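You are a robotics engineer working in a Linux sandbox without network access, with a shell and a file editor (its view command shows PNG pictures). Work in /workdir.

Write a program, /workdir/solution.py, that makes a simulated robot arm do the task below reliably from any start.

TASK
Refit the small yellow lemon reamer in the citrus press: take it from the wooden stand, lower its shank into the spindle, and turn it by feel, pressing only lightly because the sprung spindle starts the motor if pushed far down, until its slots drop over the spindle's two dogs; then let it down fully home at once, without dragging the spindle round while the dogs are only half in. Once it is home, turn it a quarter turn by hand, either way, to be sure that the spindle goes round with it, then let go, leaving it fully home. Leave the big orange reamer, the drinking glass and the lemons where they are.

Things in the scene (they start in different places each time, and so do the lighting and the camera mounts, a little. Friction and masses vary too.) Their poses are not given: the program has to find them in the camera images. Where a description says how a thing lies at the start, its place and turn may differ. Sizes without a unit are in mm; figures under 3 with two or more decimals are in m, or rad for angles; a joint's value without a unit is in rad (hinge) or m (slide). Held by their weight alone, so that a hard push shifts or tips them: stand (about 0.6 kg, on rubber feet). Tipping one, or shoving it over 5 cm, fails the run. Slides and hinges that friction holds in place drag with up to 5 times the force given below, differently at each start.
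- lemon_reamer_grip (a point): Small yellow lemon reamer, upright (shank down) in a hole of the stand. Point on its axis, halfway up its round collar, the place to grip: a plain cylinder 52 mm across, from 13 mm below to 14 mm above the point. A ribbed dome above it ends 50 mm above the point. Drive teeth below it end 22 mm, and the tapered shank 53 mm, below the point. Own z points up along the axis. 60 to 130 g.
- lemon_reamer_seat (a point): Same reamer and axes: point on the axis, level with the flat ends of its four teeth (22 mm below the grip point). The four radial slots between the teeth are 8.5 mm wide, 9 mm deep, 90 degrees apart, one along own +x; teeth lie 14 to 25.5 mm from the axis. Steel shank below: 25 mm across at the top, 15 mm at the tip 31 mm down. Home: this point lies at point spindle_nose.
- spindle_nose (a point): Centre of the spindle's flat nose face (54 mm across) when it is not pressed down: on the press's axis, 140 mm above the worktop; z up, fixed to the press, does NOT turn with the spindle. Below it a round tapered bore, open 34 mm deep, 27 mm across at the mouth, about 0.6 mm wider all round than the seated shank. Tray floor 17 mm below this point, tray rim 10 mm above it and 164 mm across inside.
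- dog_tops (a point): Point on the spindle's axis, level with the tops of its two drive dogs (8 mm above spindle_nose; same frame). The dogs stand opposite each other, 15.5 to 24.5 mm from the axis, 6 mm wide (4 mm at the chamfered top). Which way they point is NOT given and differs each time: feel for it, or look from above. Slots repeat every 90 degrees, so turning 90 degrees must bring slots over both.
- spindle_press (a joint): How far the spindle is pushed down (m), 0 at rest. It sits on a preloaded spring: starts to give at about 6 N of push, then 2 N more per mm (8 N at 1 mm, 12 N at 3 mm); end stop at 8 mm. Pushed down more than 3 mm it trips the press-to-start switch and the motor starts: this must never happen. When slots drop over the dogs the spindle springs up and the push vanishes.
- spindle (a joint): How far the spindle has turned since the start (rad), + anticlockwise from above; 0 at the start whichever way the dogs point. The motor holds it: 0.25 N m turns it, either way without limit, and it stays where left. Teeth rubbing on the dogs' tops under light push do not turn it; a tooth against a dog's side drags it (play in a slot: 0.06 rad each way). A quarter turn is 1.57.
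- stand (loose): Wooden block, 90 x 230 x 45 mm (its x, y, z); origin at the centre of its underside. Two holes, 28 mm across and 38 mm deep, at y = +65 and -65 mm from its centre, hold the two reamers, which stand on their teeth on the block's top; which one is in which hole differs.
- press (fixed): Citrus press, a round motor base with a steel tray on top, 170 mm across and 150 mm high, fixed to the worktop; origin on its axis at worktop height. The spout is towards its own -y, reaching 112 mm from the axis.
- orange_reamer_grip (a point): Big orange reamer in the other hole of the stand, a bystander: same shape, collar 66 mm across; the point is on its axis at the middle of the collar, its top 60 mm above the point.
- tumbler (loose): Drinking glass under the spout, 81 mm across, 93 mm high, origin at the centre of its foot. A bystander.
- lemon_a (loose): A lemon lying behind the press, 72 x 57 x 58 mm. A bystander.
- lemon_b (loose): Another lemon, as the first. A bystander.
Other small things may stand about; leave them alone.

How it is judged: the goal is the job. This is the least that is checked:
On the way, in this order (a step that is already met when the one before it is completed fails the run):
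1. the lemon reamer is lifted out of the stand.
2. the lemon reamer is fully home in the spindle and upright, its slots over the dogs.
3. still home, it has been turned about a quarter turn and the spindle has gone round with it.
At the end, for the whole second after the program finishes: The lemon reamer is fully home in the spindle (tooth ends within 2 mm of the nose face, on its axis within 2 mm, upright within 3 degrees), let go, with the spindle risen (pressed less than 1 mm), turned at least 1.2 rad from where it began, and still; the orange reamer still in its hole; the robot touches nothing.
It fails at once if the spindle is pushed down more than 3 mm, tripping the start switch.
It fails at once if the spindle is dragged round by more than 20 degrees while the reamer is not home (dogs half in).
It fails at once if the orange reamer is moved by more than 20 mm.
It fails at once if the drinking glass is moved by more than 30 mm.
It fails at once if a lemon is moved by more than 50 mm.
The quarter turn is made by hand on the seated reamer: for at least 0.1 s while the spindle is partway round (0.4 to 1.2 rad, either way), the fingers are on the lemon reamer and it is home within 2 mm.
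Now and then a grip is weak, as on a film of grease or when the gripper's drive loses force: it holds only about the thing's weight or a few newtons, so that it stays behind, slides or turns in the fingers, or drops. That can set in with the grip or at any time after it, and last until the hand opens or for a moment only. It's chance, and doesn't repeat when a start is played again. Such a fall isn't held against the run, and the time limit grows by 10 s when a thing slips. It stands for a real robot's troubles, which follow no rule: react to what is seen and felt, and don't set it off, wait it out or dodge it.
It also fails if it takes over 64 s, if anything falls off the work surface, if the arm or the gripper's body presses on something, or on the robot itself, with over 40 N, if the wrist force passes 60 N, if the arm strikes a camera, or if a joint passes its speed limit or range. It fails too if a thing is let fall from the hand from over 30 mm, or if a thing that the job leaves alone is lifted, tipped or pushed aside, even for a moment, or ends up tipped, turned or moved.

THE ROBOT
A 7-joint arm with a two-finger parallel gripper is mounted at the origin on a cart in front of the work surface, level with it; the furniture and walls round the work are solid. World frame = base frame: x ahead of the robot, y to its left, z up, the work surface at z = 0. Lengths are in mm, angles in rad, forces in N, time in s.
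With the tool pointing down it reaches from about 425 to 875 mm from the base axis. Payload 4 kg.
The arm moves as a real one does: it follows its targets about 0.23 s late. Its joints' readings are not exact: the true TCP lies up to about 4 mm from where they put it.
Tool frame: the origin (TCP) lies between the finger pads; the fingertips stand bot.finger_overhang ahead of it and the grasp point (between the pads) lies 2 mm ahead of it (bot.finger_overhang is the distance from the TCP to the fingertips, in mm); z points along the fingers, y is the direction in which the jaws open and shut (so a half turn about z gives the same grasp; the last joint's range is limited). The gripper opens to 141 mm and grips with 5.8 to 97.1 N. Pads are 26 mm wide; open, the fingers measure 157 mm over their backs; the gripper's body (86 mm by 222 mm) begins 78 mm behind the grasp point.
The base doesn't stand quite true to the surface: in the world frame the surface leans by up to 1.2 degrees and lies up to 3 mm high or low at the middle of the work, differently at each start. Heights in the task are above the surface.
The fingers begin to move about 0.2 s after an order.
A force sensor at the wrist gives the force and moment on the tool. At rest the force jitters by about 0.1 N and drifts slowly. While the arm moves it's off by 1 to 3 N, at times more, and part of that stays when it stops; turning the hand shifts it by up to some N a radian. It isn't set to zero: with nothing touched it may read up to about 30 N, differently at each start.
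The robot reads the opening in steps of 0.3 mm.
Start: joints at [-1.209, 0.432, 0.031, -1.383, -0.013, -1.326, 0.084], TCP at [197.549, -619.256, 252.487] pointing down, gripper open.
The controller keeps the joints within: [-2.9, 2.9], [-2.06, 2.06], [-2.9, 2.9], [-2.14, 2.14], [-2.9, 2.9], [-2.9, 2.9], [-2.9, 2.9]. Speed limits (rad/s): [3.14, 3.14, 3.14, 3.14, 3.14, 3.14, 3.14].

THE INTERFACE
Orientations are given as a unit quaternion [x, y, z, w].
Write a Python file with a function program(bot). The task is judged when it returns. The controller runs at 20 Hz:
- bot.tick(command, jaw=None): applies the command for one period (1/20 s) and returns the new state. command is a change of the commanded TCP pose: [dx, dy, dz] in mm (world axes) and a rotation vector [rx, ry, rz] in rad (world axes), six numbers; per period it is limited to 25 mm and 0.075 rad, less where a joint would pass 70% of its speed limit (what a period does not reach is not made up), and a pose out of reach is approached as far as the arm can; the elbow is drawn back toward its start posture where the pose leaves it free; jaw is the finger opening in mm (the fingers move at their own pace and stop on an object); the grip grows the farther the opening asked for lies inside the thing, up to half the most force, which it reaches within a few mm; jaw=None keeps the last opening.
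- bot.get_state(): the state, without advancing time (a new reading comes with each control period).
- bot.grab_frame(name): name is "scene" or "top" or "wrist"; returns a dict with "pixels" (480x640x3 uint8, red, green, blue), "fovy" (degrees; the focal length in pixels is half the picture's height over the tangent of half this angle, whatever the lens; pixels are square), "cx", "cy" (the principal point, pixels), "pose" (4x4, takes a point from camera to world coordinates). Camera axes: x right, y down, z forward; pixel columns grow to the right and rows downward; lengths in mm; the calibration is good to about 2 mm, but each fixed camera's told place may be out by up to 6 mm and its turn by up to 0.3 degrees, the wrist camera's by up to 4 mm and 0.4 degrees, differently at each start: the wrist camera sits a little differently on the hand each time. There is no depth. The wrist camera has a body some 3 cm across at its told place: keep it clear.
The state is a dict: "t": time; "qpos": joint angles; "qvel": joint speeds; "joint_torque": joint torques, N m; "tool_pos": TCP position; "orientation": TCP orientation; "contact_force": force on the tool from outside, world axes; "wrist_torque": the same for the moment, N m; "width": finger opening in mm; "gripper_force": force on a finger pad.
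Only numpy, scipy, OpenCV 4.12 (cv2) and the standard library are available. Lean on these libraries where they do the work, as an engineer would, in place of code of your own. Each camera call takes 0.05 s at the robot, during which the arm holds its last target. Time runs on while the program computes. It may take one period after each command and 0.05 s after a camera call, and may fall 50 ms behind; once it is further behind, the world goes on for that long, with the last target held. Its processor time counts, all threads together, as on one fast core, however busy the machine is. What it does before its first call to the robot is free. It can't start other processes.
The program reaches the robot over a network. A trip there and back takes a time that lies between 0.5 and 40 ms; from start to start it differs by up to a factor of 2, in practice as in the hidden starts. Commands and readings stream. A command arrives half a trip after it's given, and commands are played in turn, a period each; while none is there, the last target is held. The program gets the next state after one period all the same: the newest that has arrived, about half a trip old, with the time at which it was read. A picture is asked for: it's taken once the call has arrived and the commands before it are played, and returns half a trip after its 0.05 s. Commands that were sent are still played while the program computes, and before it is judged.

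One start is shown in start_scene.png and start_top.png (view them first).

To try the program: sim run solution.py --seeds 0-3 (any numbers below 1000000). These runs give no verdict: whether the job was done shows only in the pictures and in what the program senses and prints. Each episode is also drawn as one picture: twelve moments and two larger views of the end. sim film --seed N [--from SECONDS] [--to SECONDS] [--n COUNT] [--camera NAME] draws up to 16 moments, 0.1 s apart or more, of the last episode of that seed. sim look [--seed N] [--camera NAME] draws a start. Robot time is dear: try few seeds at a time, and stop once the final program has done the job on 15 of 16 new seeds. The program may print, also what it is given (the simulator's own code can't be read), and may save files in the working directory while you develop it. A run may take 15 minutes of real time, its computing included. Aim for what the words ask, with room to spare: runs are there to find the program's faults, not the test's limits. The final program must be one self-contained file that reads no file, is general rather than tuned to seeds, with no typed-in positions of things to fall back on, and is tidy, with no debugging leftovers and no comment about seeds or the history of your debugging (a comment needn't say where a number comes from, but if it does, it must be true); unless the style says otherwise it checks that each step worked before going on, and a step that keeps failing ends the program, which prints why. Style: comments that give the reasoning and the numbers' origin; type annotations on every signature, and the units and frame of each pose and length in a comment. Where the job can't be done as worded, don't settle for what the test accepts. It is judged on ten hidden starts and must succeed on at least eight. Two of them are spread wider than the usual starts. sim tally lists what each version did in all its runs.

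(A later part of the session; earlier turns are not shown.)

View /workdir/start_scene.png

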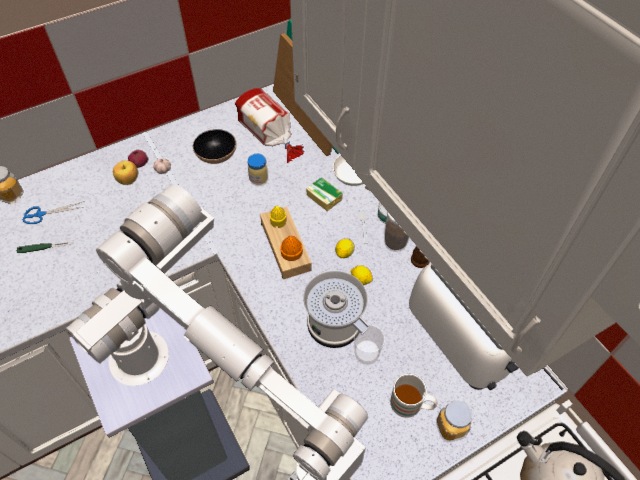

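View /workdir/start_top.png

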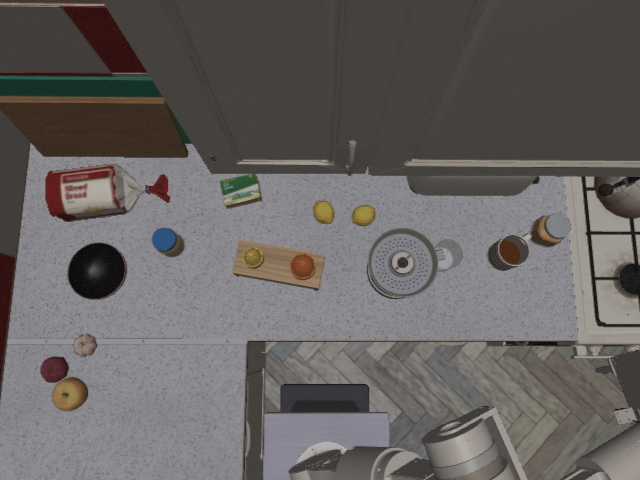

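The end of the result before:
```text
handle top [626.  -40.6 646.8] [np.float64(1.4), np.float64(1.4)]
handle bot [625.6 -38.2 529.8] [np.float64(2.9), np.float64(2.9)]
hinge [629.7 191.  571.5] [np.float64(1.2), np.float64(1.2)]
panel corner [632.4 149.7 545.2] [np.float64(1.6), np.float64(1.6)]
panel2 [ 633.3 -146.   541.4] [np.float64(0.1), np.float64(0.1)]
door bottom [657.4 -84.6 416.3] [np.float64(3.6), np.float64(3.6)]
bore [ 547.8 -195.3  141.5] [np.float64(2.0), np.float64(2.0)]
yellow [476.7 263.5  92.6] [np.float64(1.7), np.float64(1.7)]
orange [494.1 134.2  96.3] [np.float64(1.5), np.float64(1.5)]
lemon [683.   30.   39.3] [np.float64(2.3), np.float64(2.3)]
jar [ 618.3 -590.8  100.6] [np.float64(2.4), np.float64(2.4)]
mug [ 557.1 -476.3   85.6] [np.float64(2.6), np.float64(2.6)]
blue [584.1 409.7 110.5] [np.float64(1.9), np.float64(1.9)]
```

```bash
cd /workdir; cat > e1.py <<'E'
import numpy as np, pickle
from scipy.spatial.transform import Rotation as Rot
def down(yaw): return Rot.from_euler('z',yaw)*Rot.from_euler('x',np.pi)
def program(bot):
    np.set_printoptions(precision=3,suppress=True)
    s=bot.get_state(); log=[]; shots=[]
    P=s['tool_pos'].copy(); R=Rot.from_quat(s['orientation'])
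    def tick(p,r,jaw=None):
        nonlocal P,R,s
        s=bot.tick(np.r_[p-P,(r*R.inv()).as_rotvec()],jaw); P=np.array(p,float);R=r; log.append((P,R.as_quat(),s))
    def move(p,r,jaw=None,v=300,w=1.0):
        p=np.array(p,float);p0=P.copy();r0=R;rv=(r*R.inv()).as_rotvec()
        T=max(1.5*np.linalg.norm(p-p0)/v,1.5*np.linalg.norm(rv)/w,0.5);n=int(T*20)+1
        for i in range(1,n+1):
            u=i/n;u=u*u*(3-2*u);tick(p0+u*(p-p0),Rot.from_rotvec(u*rv)*r0,jaw)
        for i in range(16): tick(P,R)
        print(round(s['t'],2),P,s['tool_pos']-P,(Rot.from_quat(s['orientation'])*R.inv()).as_rotvec(),s['qpos'],s['contact_force'],s['wrist_torque'],s['width'],s['gripper_force'])
    def shot(*names):
        shots.append((s,{n:bot.grab_frame(n) for n in names}))
    move([450,-195,250],down(0)); shot('wrist','scene','top')
    move([500,-195,220],down(0)); shot('wrist','scene','top')
    move([500,-195,190],down(0)); shot('wrist')
    move([500,-195,190],down(0.8)); shot('wrist')
    move([500,-195,190],down(-0.8)); shot('wrist','scene','top')
    move([470,-195,220],down(0))
    move([400,262,170],down(0)); shot('wrist')
    move([476,262,170],down(0),90); shot('wrist','scene','top')
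    move([476,262,135],down(0)); shot('wrist')
    move([476,262,135],down(1.57)); shot('wrist')
    move([476,262,135],down(0)); shot('wrist')
    move([476,262,70],down(0)); shot('wrist','scene')
    pickle.dump((log,shots),open('d/e1.pkl','wb'))
E
sim run e1.py --seeds 0; python3 -c "
import cv2,numpy as np,pickle
log,sh=pickle.load(open('d/e1.pkl','rb'))
w=[f['wrist']['pixels'][:350,:,::-1] for s,f in sh]
cv2.imwrite('a.png',np.vstack([np.hstack(w[i:i+2]) for i in range(0,10,2)]))
w=[np.hstack([f['scene']['pixels'],f['top']['pixels']])[...,::-1] for s,f in sh if 'top' in f]
cv2.imwrite('b.png',np.vstack(w))"
```

View /workdir/a.png

View /workdir/b.png

```text
seed 0: ran (29.93 s)
  peaks (forces smoothed over 0.04 s; joint_speed as a share of its limit): {'wrist_N': 1.35, 'joint_speed': 0.3}
  printed:
    3.28 [ 450. -195.  250.] [-3.738 -1.451  3.3  ] [-0.001 -0.006 -0.005] [-0.486  0.102  0.187 -1.818 -0.019 -1.218 -0.289] [  3.554   9.788 -17.953] [ 0.186 -0.076 -0.003] 140.535 0.0
    4.89 [ 500. -195.  220.] [-3.53  -1.609  3.481] [-0.002 -0.006 -0.005] [-0.379  0.219  0.11  -1.749 -0.026 -1.169 -0.257] [  3.673   9.88  -18.132] [ 0.197 -0.082 -0.007] 140.535 0.0
    6.5 [ 500. -195.  190.] [-4.503 -1.042  2.736] [-0.    -0.004 -0.004] [-0.323  0.253  0.044 -1.781 -0.011 -1.103 -0.272] [  3.698  10.044 -17.848] [ 0.201 -0.085  0.001] 140.535 0.0
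    8.64 [ 500. -195.  190.] [-4.281 -1.334  3.271] [ 0.003 -0.004 -0.004] [-0.344  0.251  0.066 -1.782 -0.013 -1.106 -1.071] [  3.358   8.282 -17.996] [ 0.16  -0.203 -0.066] 140.535 0.0
    11.97 [ 500. -195.  190.] [-2.455 -1.607  2.874] [-0.005 -0.003 -0.005] [-0.159  0.292 -0.155 -1.742  0.045 -1.107  0.477] [  5.007  10.429 -18.101] [ 0.3   -0.021  0.08 ] 140.535 0.0
    14.23 [ 470. -195.  220.] [-3.614 -1.326  3.331] [-0.001 -0.006 -0.003] [-0.265  0.192 -0.046 -1.787  0.01  -1.157 -0.31 ] [  3.585   9.804 -17.738] [ 0.179 -0.071  0.004] 140.535 0.0
    17.38 [400. 262. 170.] [-3.423 -1.567  3.356] [-0.001 -0.006 -0.005] [ 0.553  0.152  0.149 -1.959 -0.032 -1.028  0.722] [  3.874   9.633 -17.86 ] [ 0.18  -0.08   0.002] 140.535 0.0
    18.82 [476. 262. 170.] [-4.03  -0.574  3.406] [-0.001 -0.006 -0.002] [ 0.55   0.28   0.059 -1.794 -0.024 -1.063  0.62 ] [  3.687   9.932 -18.023] [ 0.19  -0.077  0.005] 89.87299999999999 0.0
    20.43 [476. 262. 135.] [-4.11  -1.656  3.015] [-0.002 -0.005 -0.004] [ 0.587  0.324  0.011 -1.828 -0.009 -0.987  0.607] [  3.914   9.729 -17.857] [ 0.184 -0.071 -0.005] 89.87299999999999 0.0
    23.72 [476. 262. 135.] [-4.42  -1.895  3.784] [ 0.006 -0.001 -0.004] [ 0.5    0.307  0.112 -1.845 -0.035 -0.987 -0.94 ] [  4.151   7.58  -17.699] [ 0.219 -0.332 -0.085] 89.87299999999999 0.0
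    27.01 [476. 262. 135.] [-2.989 -0.924  3.008] [-0.001 -0.006 -0.005] [ 0.73   0.361 -0.17  -1.791  0.066 -0.991  0.54 ] [  3.77    9.65  -17.824] [ 0.191 -0.07  -0.002] 89.87299999999999 0.0
    28.44 [476. 262.  70.] [-3.725 -1.154  3.25 ] [-0.001 -0.006 -0.005] [ 0.694  0.431 -0.126 -1.862  0.065 -0.849  0.541] [  3.692   9.82  -17.778] [ 0.193 -0.074  0.003] 89.87299999999999 0.0
seed 0 drawn, picture: /workdir/pics/film_2_0.png
1 run
```

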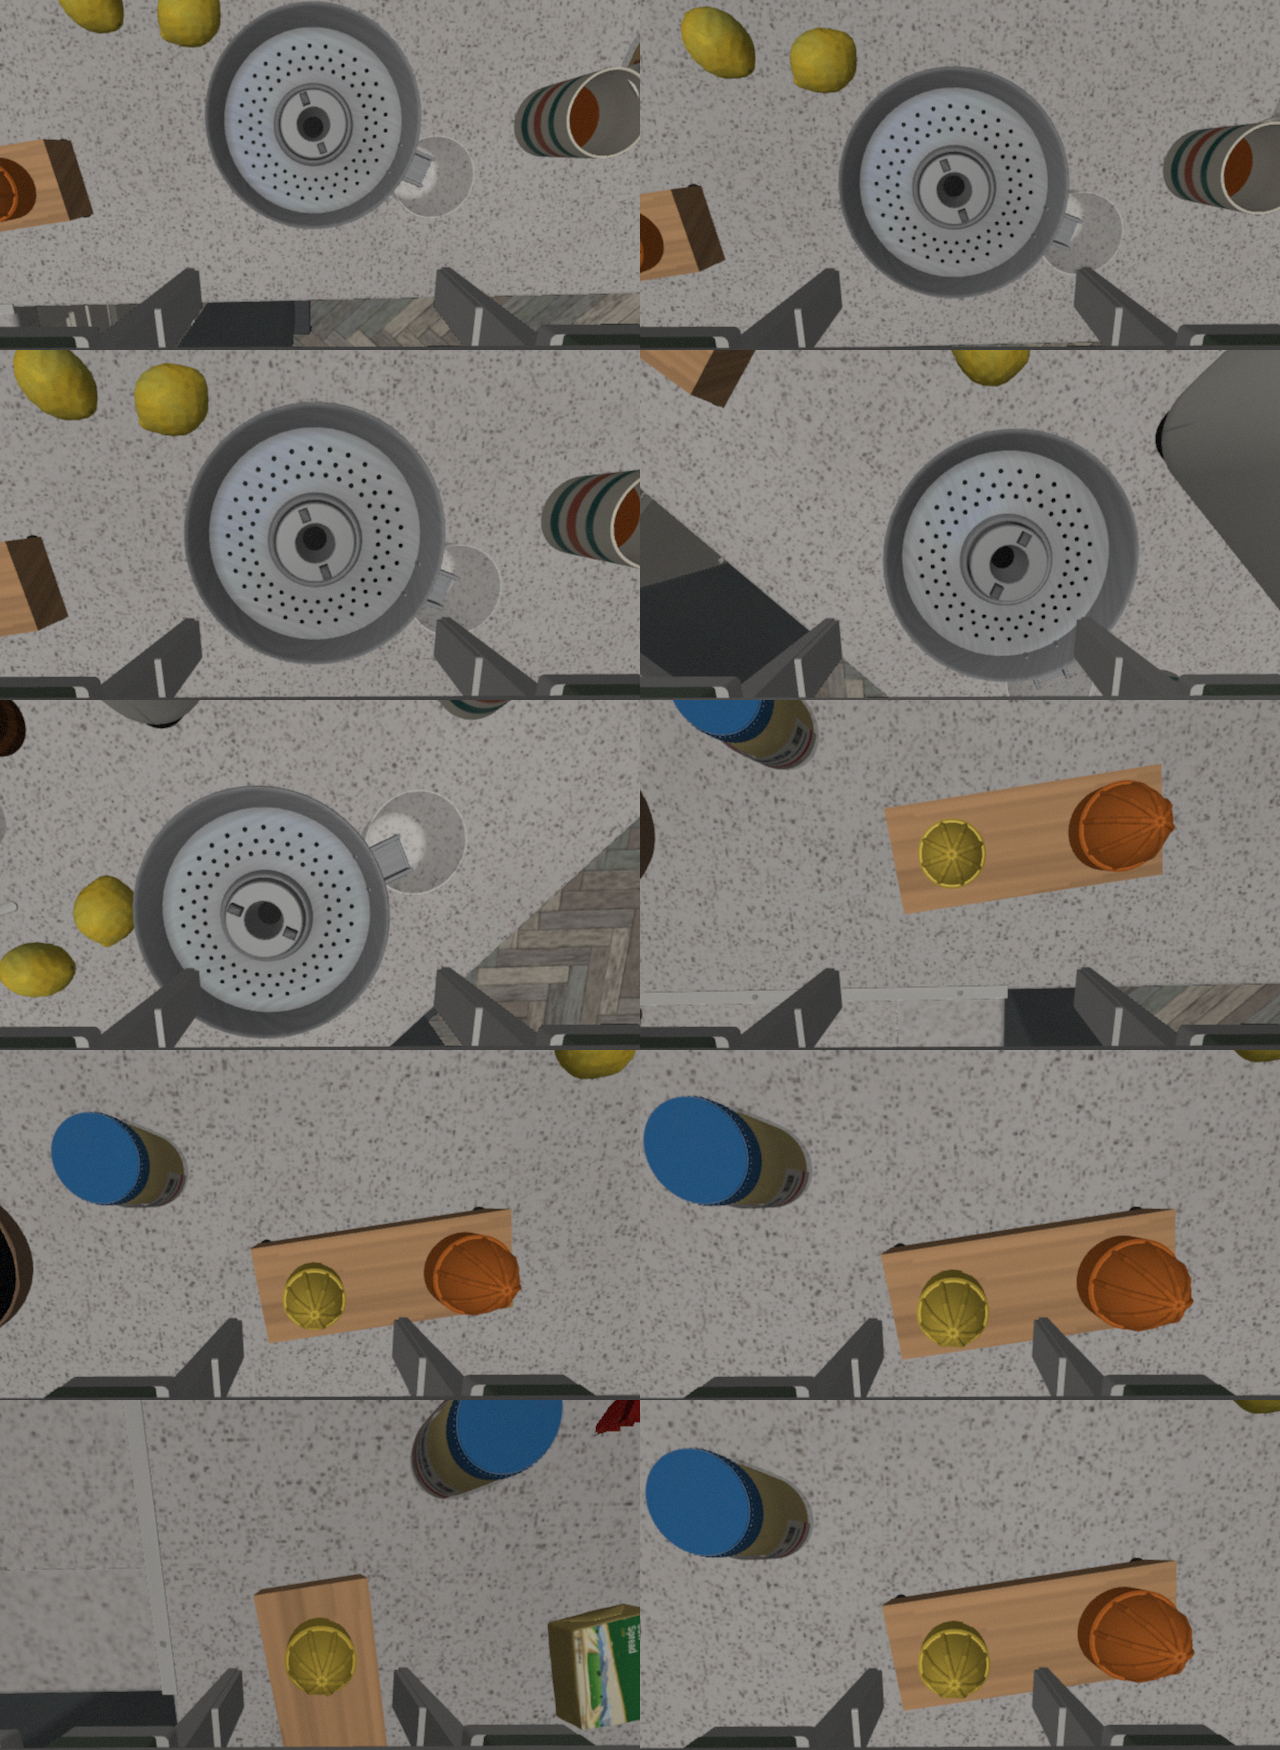

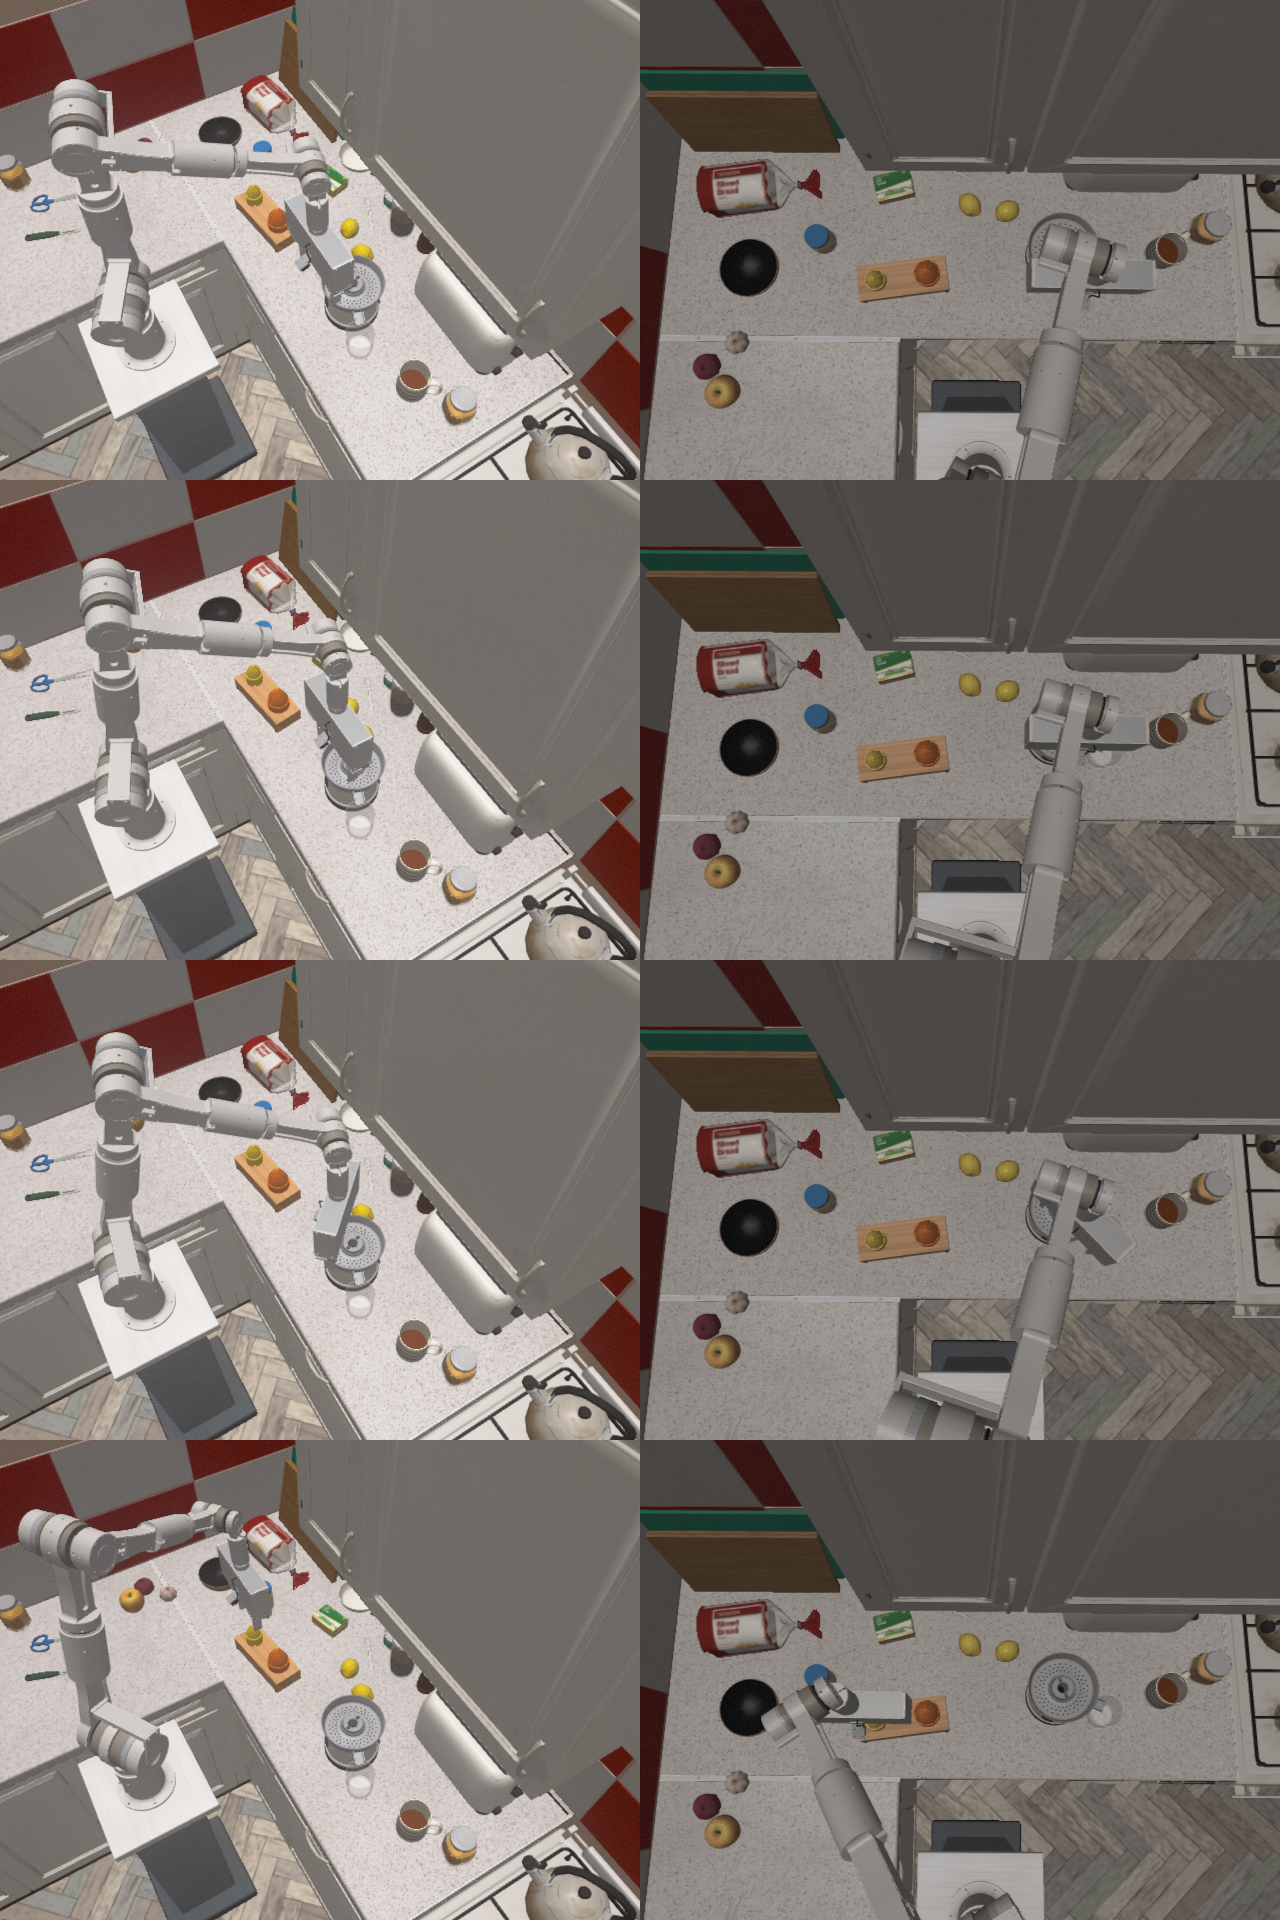

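```bash
cd /workdir; python3 -c "import matplotlib; print(matplotlib.__version__)"; cat > plot.py <<'E'
import cv2,numpy as np
def plot(t,rows,fn,W=1500,H=170,marks=()):
    out=[];t=np.array(t)
    for name,Y in rows:
        Y=np.array(Y,float).reshape(len(t),-1);im=np.full((H,W,3),255,np.uint8);lo,hi=np.nanmin(Y),np.nanmax(Y);hi=max(hi,lo+1e-6)
        X=lambda a:60+(a-t[0])/(t[-1]-t[0])*(W-70);V=lambda y:H-8-(y-lo)/(hi-lo)*(H-16)
        for k in range(int(t[0])+1,int(t[-1])+1):
            cv2.line(im,(int(X(k)),0),(int(X(k)),H),(225,)*3);cv2.putText(im,str(k),(int(X(k)),H-2),0,.35,(0,0,0))
        for y in np.linspace(lo,hi,5):
            cv2.line(im,(60,int(V(y))),(W,int(V(y))),(225,)*3);cv2.putText(im,'%.4g'%y,(0,int(V(y))+4),0,.38,(0,0,0))
        for j in range(Y.shape[1]):
            cv2.polylines(im,[np.c_[X(t),V(Y[:,j])].astype(np.int32)],False,[(0,0,220),(0,160,0),(220,0,0),(0,0,0)][j%4],1,cv2.LINE_AA)
        cv2.putText(im,name,(70,14),0,.5,(0,0,0));im[-1]=0;out.append(im)
    cv2.imwrite(fn,np.vstack(out))
E
python3 -c "
import cv2,numpy as np,pickle
from plot import plot
from scipy.spatial.transform import Rotation as R
log,sh=pickle.load(open('d/e1.pkl','rb'))
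t=[l[2]['t'] for l in log];P=np.array([l[0] for l in log]);g=lambda k:np.array([l[2][k] for l in log])
e=np.clip(g('tool_pos')-P-[-3.7,-1.3,3.2],-3,3)
er=np.clip((R.from_quat(g('orientation'))*R.from_quat([l[1] for l in log]).inv()).as_rotvec(),-.02,.02)
plot(t,[('P',P),('err',e),('rot',er),('F',g('contact_force')-g('contact_force')[60]),('T',g('wrist_torque')-g('wrist_torque')[60]),('q3',g('qpos')[:,2])],'a.png')
np.set_printoptions(precision=4,suppress=True)
for s,f in sh[:5]:
  T=np.eye(4);T[:3,:3]=R.from_quat(s['orientation']).as_matrix();T[:3,3]=s['tool_pos'];print(np.linalg.inv(T)@f['wrist']['pose'])
a=cv2.resize(sh[2][1]['wrist']['pixels'][70:310,195:435,::-1],None,fx=3.5,fy=3.5,interpolation=cv2.INTER_CUBIC)
b=cv2.resize(sh[-1][1]['wrist']['pixels'][150:390,195:435,::-1],None,fx=3.5,fy=3.5,interpolation=cv2.INTER_CUBIC)
cv2.imwrite('b.png',np.hstack([a,b]))
"; time (for s in $(seq 4 23); do sim look --seed $s --camera top >/dev/null; done); python3 -c "
import cv2,numpy as np
i=[cv2.imread(f'pics/look_{k}.png')[140:360,130:530] for k in range(6,26)]
cv2.imwrite('m.png',np.vstack([np.hstack(i[k:k+4]) for k in range(0,20,4)]))"
```

View /workdir/a.png

View /workdir/b.png

View /workdir/m.png

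```text
[[   0.0002   -0.9683   -0.2498   80.4336]
 [   1.        0.0003   -0.0002    1.9315]
 [   0.0003   -0.2498    0.9683 -181.812 ]
 [   0.        0.        0.        1.    ]]
[[   0.0002   -0.9683   -0.2498   80.4236]
 [   1.        0.0003   -0.0003    1.9332]
 [   0.0004   -0.2498    0.9683 -181.7826]
 [   0.        0.        0.        1.    ]]
[[   0.0002   -0.9682   -0.25     80.3254]
 [   1.        0.0003   -0.0003    1.9279]
 [   0.0003   -0.25      0.9682 -181.6704]
 [   0.        0.        0.        1.    ]]
[[   0.0002   -0.9683   -0.2498   80.376 ]
 [   1.        0.0002   -0.0003    1.8306]
 [   0.0004   -0.2498    0.9683 -181.8122]
 [   0.        0.        0.        1.    ]]
[[   0.0002   -0.9683   -0.2498   80.299 ]
 [   1.        0.0002   -0.0002    2.0523]
 [   0.0002   -0.2498    0.9683 -181.8273]
 [   0.        0.        0.        1.    ]]
Traceback (most recent call last):
  File "<string>", line 1, in <module>
    import matplotlib; print(matplotlib.__version__)
    ^^^^^^^^^^^^^^^^^
ModuleNotFoundError: No module named 'matplotlib'

real	0m56.184s
user	0m0.415s
sys	0m0.115s
```

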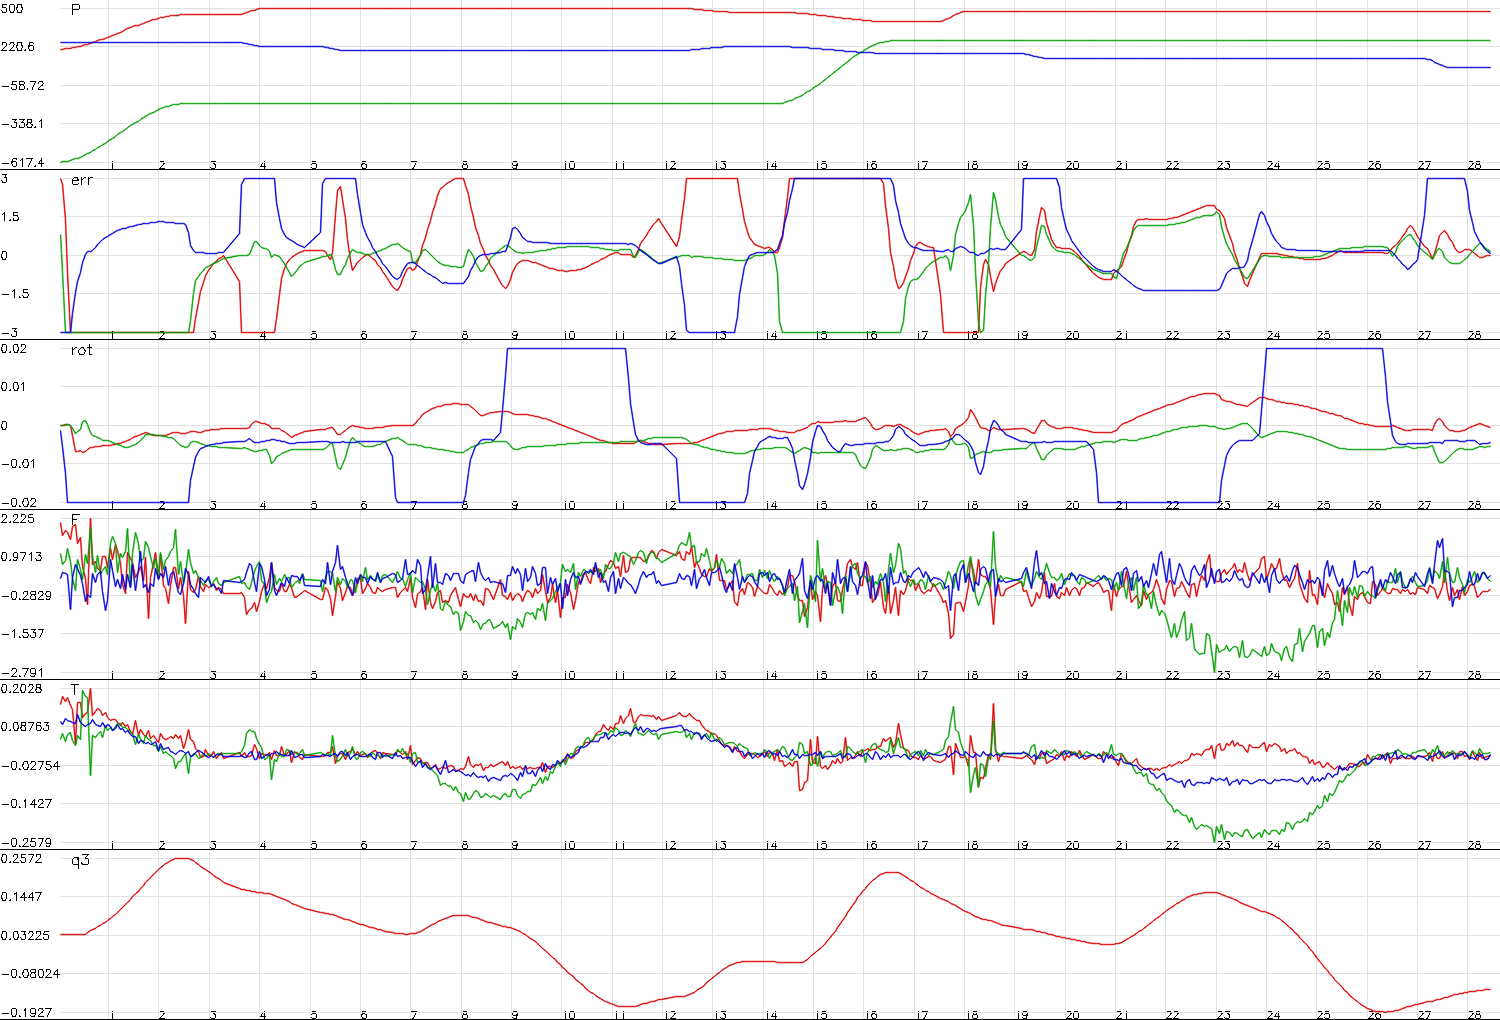

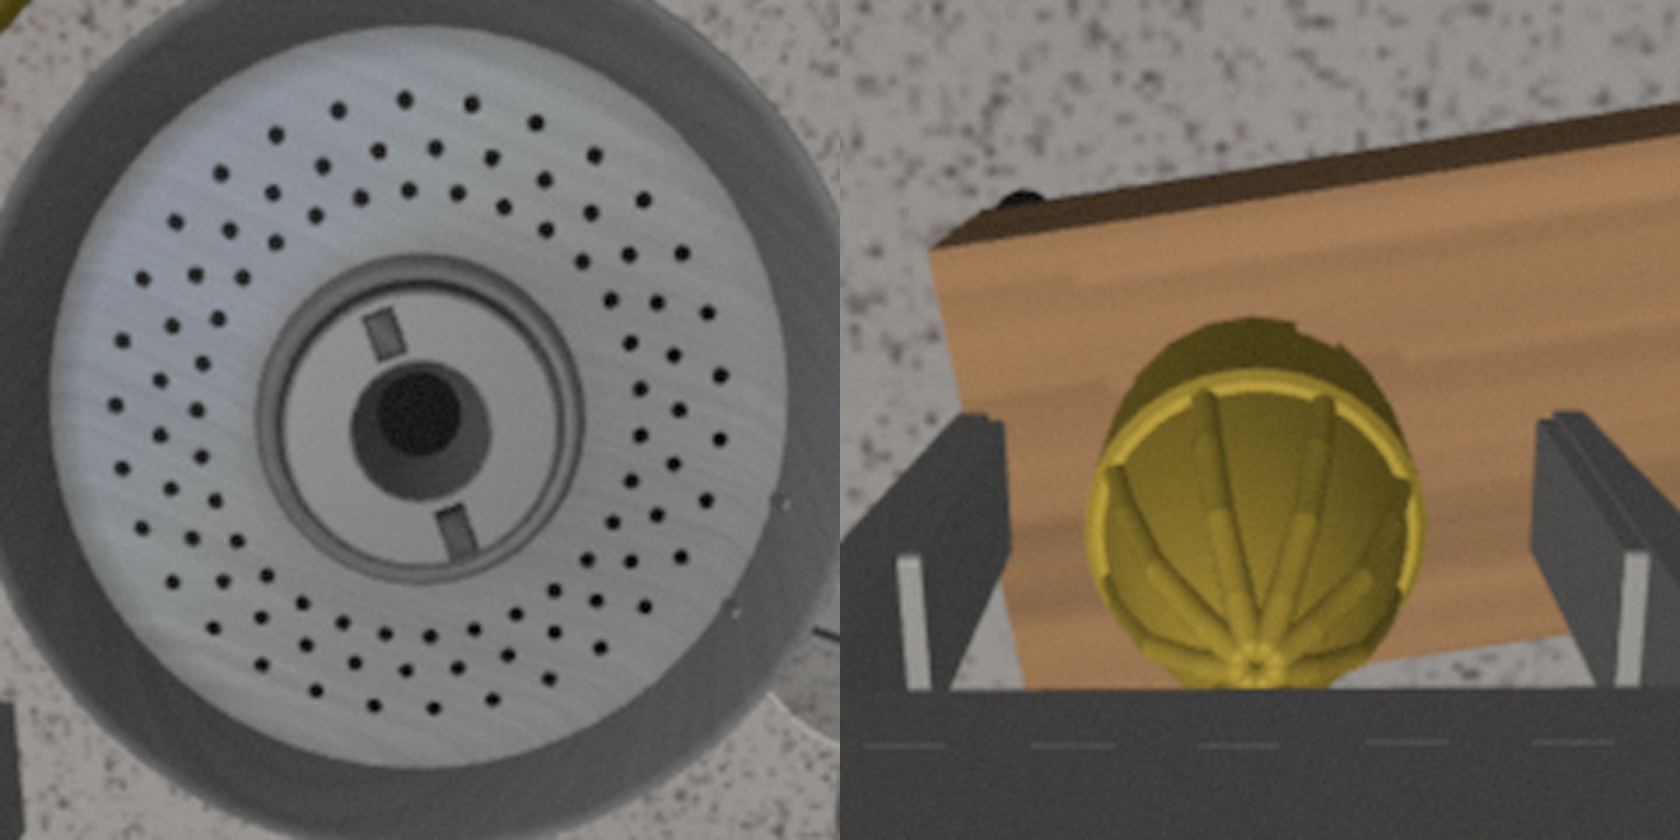

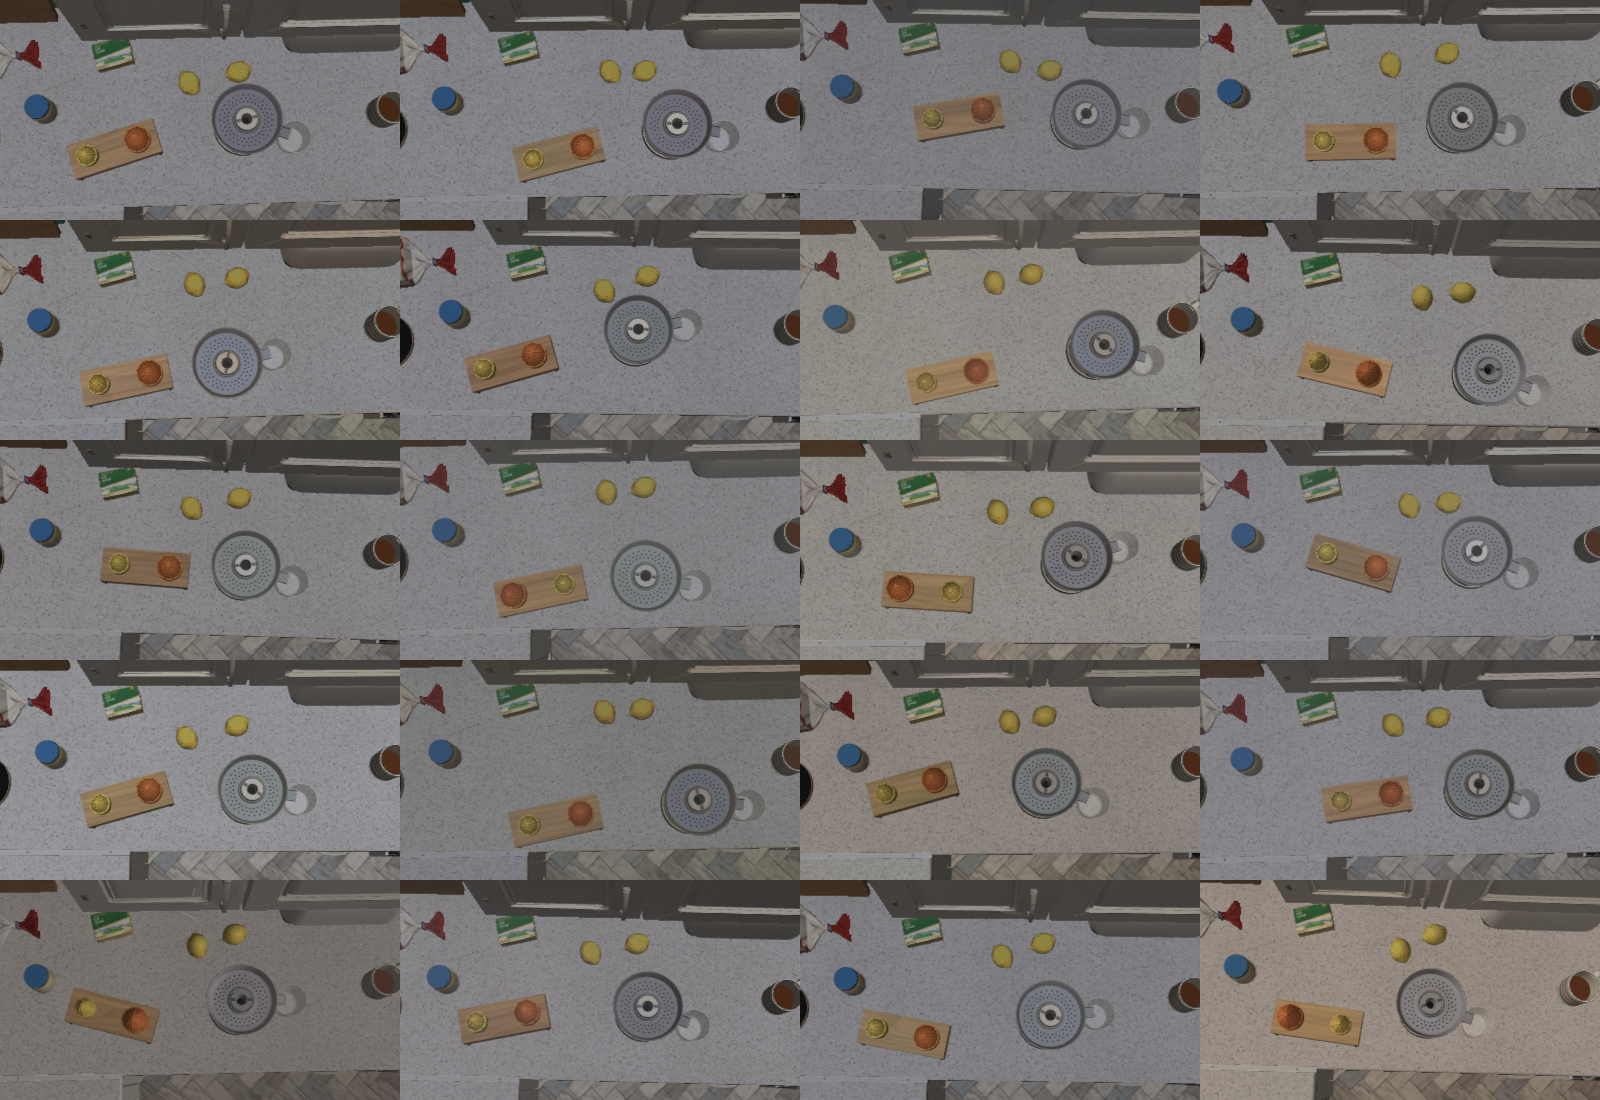

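```bash
cd /workdir; cat > an1.py <<'E'
import cv2,numpy as np,pickle
from scipy.spatial.transform import Rotation as R
from scipy.optimize import least_squares
from scipy import ndimage as ndi
np.set_printoptions(precision=3,suppress=True,linewidth=150)
log,sh=pickle.load(open('d/e1.pkl','rb'))
def back(f,uv,z):
    F=240/np.tan(np.radians(f['fovy']/2));d=np.c_[(uv-[f['cx'],f['cy']])/F,np.ones(len(uv))]@f['pose'][:3,:3].T;o=f['pose'][:3,3]
    return o+d*((z-o[2])/d[:,2])[:,None]
obs=[]
for s,fr in sh[:5]:
    f=fr['wrist'];g=cv2.cvtColor(f['pixels'],cv2.COLOR_RGB2GRAY).astype(np.float32)
    bg=cv2.morphologyEx(cv2.GaussianBlur(g,(0,0),.7),cv2.MORPH_CLOSE,np.ones((9,9)))
    d=1-g/np.maximum(bg,1);lab,n=ndi.label(d>.3);ix=np.arange(1,n+1)
    a=ndi.sum(d>.3,lab,ix);m=ndi.maximum(d,lab,ix);c=np.array(ndi.center_of_mass(d-.3,lab,ix))[:,::-1]
    c=c[(a>5)&(a<40)&(m>.6)];p=back(f,c,123)[:,:2];r=np.linalg.norm(p-[548,-195],axis=1);k=(r>38)&(r<70);c=c[k];p=p[k]
    o=p.mean(0) if len(p)==90 else o
    r=np.linalg.norm(p-o,axis=1);an=np.degrees(np.arctan2(*(p-o).T[::-1]));ring=np.digitize(r,[48.5,56.5])
    print(len(p),o,[(round(np.median(r[ring==j]),2),(ring==j).sum(),round(np.median(an[ring==j]%12),1)) for j in range(3)])
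    if not obs: ph=np.median(an[ring==0]%12)
    an=np.round((an-ph-6*(ring==1))/12)*12+6*(ring==1)
    obs.append((f,c,ring,np.radians(an)))
def res(x,mode):
    out=[]
    for i,(f,c,ring,an) in enumerate(obs):
        P=R.from_rotvec(x[3:6]).apply(np.c_[np.cos(an),np.sin(an),0*an]*x[6:9][ring][:,None])+x[:3]
        q=(P-f['pose'][:3,3])@f['pose'][:3,:3];q=R.from_rotvec(x[12:15]).apply(q)+x[9:12]+x[17+3*i:20+3*i]
        u=q[:,:2]/q[:,2:];u=u*(1+x[15]*(u**2).sum(1)[:,None]+x[16])
        out.append((u*240/np.tan(np.radians(f['fovy']/2))+[f['cx'],f['cy']]-c).ravel()/.1)
    return np.r_[np.concatenate(out),x[9:12]/2,x[12:15]/.004,x[15:17]/(1 if mode&1 else 1e-6),x[17:]/(.3 if mode&2 else 1e-4)]
for mode in range(4):
    x=np.zeros(32);x[:9]=[548,-195,123,0,0,np.radians(ph),44,52,60]
    r=least_squares(res,x,args=(mode,),loss='soft_l1',x_scale='jac');x=r.x
    print(mode,'rms px',np.std(r.fun)*.1,np.median(abs(r.fun))*.1,x[:3],np.degrees(x[3:6]),x[6:9],x[9:12],np.degrees(x[12:15]),x[15:17],x[17:])
f=sh[5][1]['wrist'];a=cv2.resize(f['pixels'][103:203,262:362,::-1],None,fx=7,fy=7,interpolation=cv2.INTER_CUBIC)
f=sh[7][1]['wrist'];b=cv2.resize(f['pixels'][210:310,262:362,::-1],None,fx=7,fy=7,interpolation=cv2.INTER_CUBIC)
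cv2.imwrite('a.png',np.hstack([a,b]))
px=sh[-1][1]['wrist']['pixels'];print(px[295,260:274].T, cv2.cvtColor(px,cv2.COLOR_RGB2HSV)[295,260:274].T,px[236:250,310].T,cv2.cvtColor(px,cv2.COLOR_RGB2HSV)[236:250,310].T,sep='\n')
E
python3 an1.py
```

View /workdir/a.png

```text
90 [ 546.255 -195.256] [(np.float64(45.69), np.int64(30), np.float64(2.4)), (np.float64(53.5), np.int64(30), np.float64(8.4)), (np.float64(62.31), np.int64(30), np.float64(2.4))]
90 [ 546.665 -196.074] [(np.float64(45.71), np.int64(30), np.float64(2.4)), (np.float64(53.54), np.int64(30), np.float64(8.5)), (np.float64(62.34), np.int64(30), np.float64(2.5))]
90 [ 546.643 -196.298] [(np.float64(45.67), np.int64(30), np.float64(2.5)), (np.float64(53.5), np.int64(30), np.float64(8.5)), (np.float64(62.3), np.int64(30), np.float64(2.5))]
90 [ 548.001 -195.633] [(np.float64(45.61), np.int64(30), np.float64(2.5)), (np.float64(53.39), np.int64(30), np.float64(8.5)), (np.float64(62.2), np.int64(30), np.float64(2.5))]
90 [ 545.267 -195.837] [(np.float64(45.77), np.int64(30), np.float64(2.4)), (np.float64(53.65), np.int64(30), np.float64(8.4)), (np.float64(62.45), np.int64(30), np.float64(2.4))]
0 rms px 0.10654558551246295 0.06373705706991473 [ 546.975 -195.089  131.289] [0.584 0.205 1.731] [46.024 53.907 62.727] [ 3.072 -2.345 10.019] [-0.061 -0.308 -0.775] [-0. -0.] [ 0.  0.  0. -0. -0. -0. -0.  0.  0.  0.  0. -0.  0. -0.  0.]
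1 rms px 0.10392007756115561 0.06244664173567571 [ 546.997 -195.098  125.939] [0.586 0.263 1.721] [46.047 53.932 62.762] [ 3.085 -0.494  3.414] [ 0.056 -0.3   -0.784] [-0.004 -0.006] [ 0.  0.  0. -0. -0. -0. -0.  0.  0.  0.  0. -0.  0. -0. -0.]
2 rms px 0.09671932227394225 0.057649973554987355 [ 546.7   -194.786  122.047] [0.758 0.336 2.088] [45.87  53.718 62.511] [2.734 0.583 0.147] [ 0.099 -0.217 -0.388] [-0. -0.] [-0.398  0.205  0.265 -0.011 -0.027 -0.01   0.07  -0.055  0.047  0.166 -0.028 -0.076  0.075 -0.049 -0.186]
3 rms px 0.09660560159705918 0.05723530523022191 [ 546.911 -194.778  123.09 ] [0.759 0.31  2.092] [46.012 53.884 62.708] [2.702 0.166 0.052] [ 0.052 -0.211 -0.384] [-0.003 -0.007] [-0.412  0.024  0.036 -0.017 -0.019 -0.037  0.072 -0.003  0.14   0.133  0.01  -0.007  0.112 -0.008 -0.128]
[[153 149 149 149 149 155 154 165 174 178 163 130 116 115]
 [117 113 113 110 115 126 132 140 149 152 140 111  97  99]
 [ 84  78  82  77  77  63  47  54  57  60  55  42  35  35]]
[[ 14  15  14  14  16  21  24  23  24  23  24  24  23  24]
 [115 122 115 123 123 151 177 172 171 169 169 173 178 177]
 [153 149 149 149 149 155 154 165 174 178 163 130 116 115]]
[[157 159 157 158 131  84  79  74  73  75  73  71  71  72]
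 [121 121 119 121  99  73  66  63  62  63  60  60  61  62]
 [ 85  86  85  84  67  34  28  21  20  27  20  16  20  21]]
[[ 15  14  14  15  15  23  22  24  24  23  23  24  24  24]
 [117 117 117 119 125 152 165 183 185 163 185 198 183 181]
 [157 159 157 158 131  84  79  74  73  75  73  71  71  72]]
```

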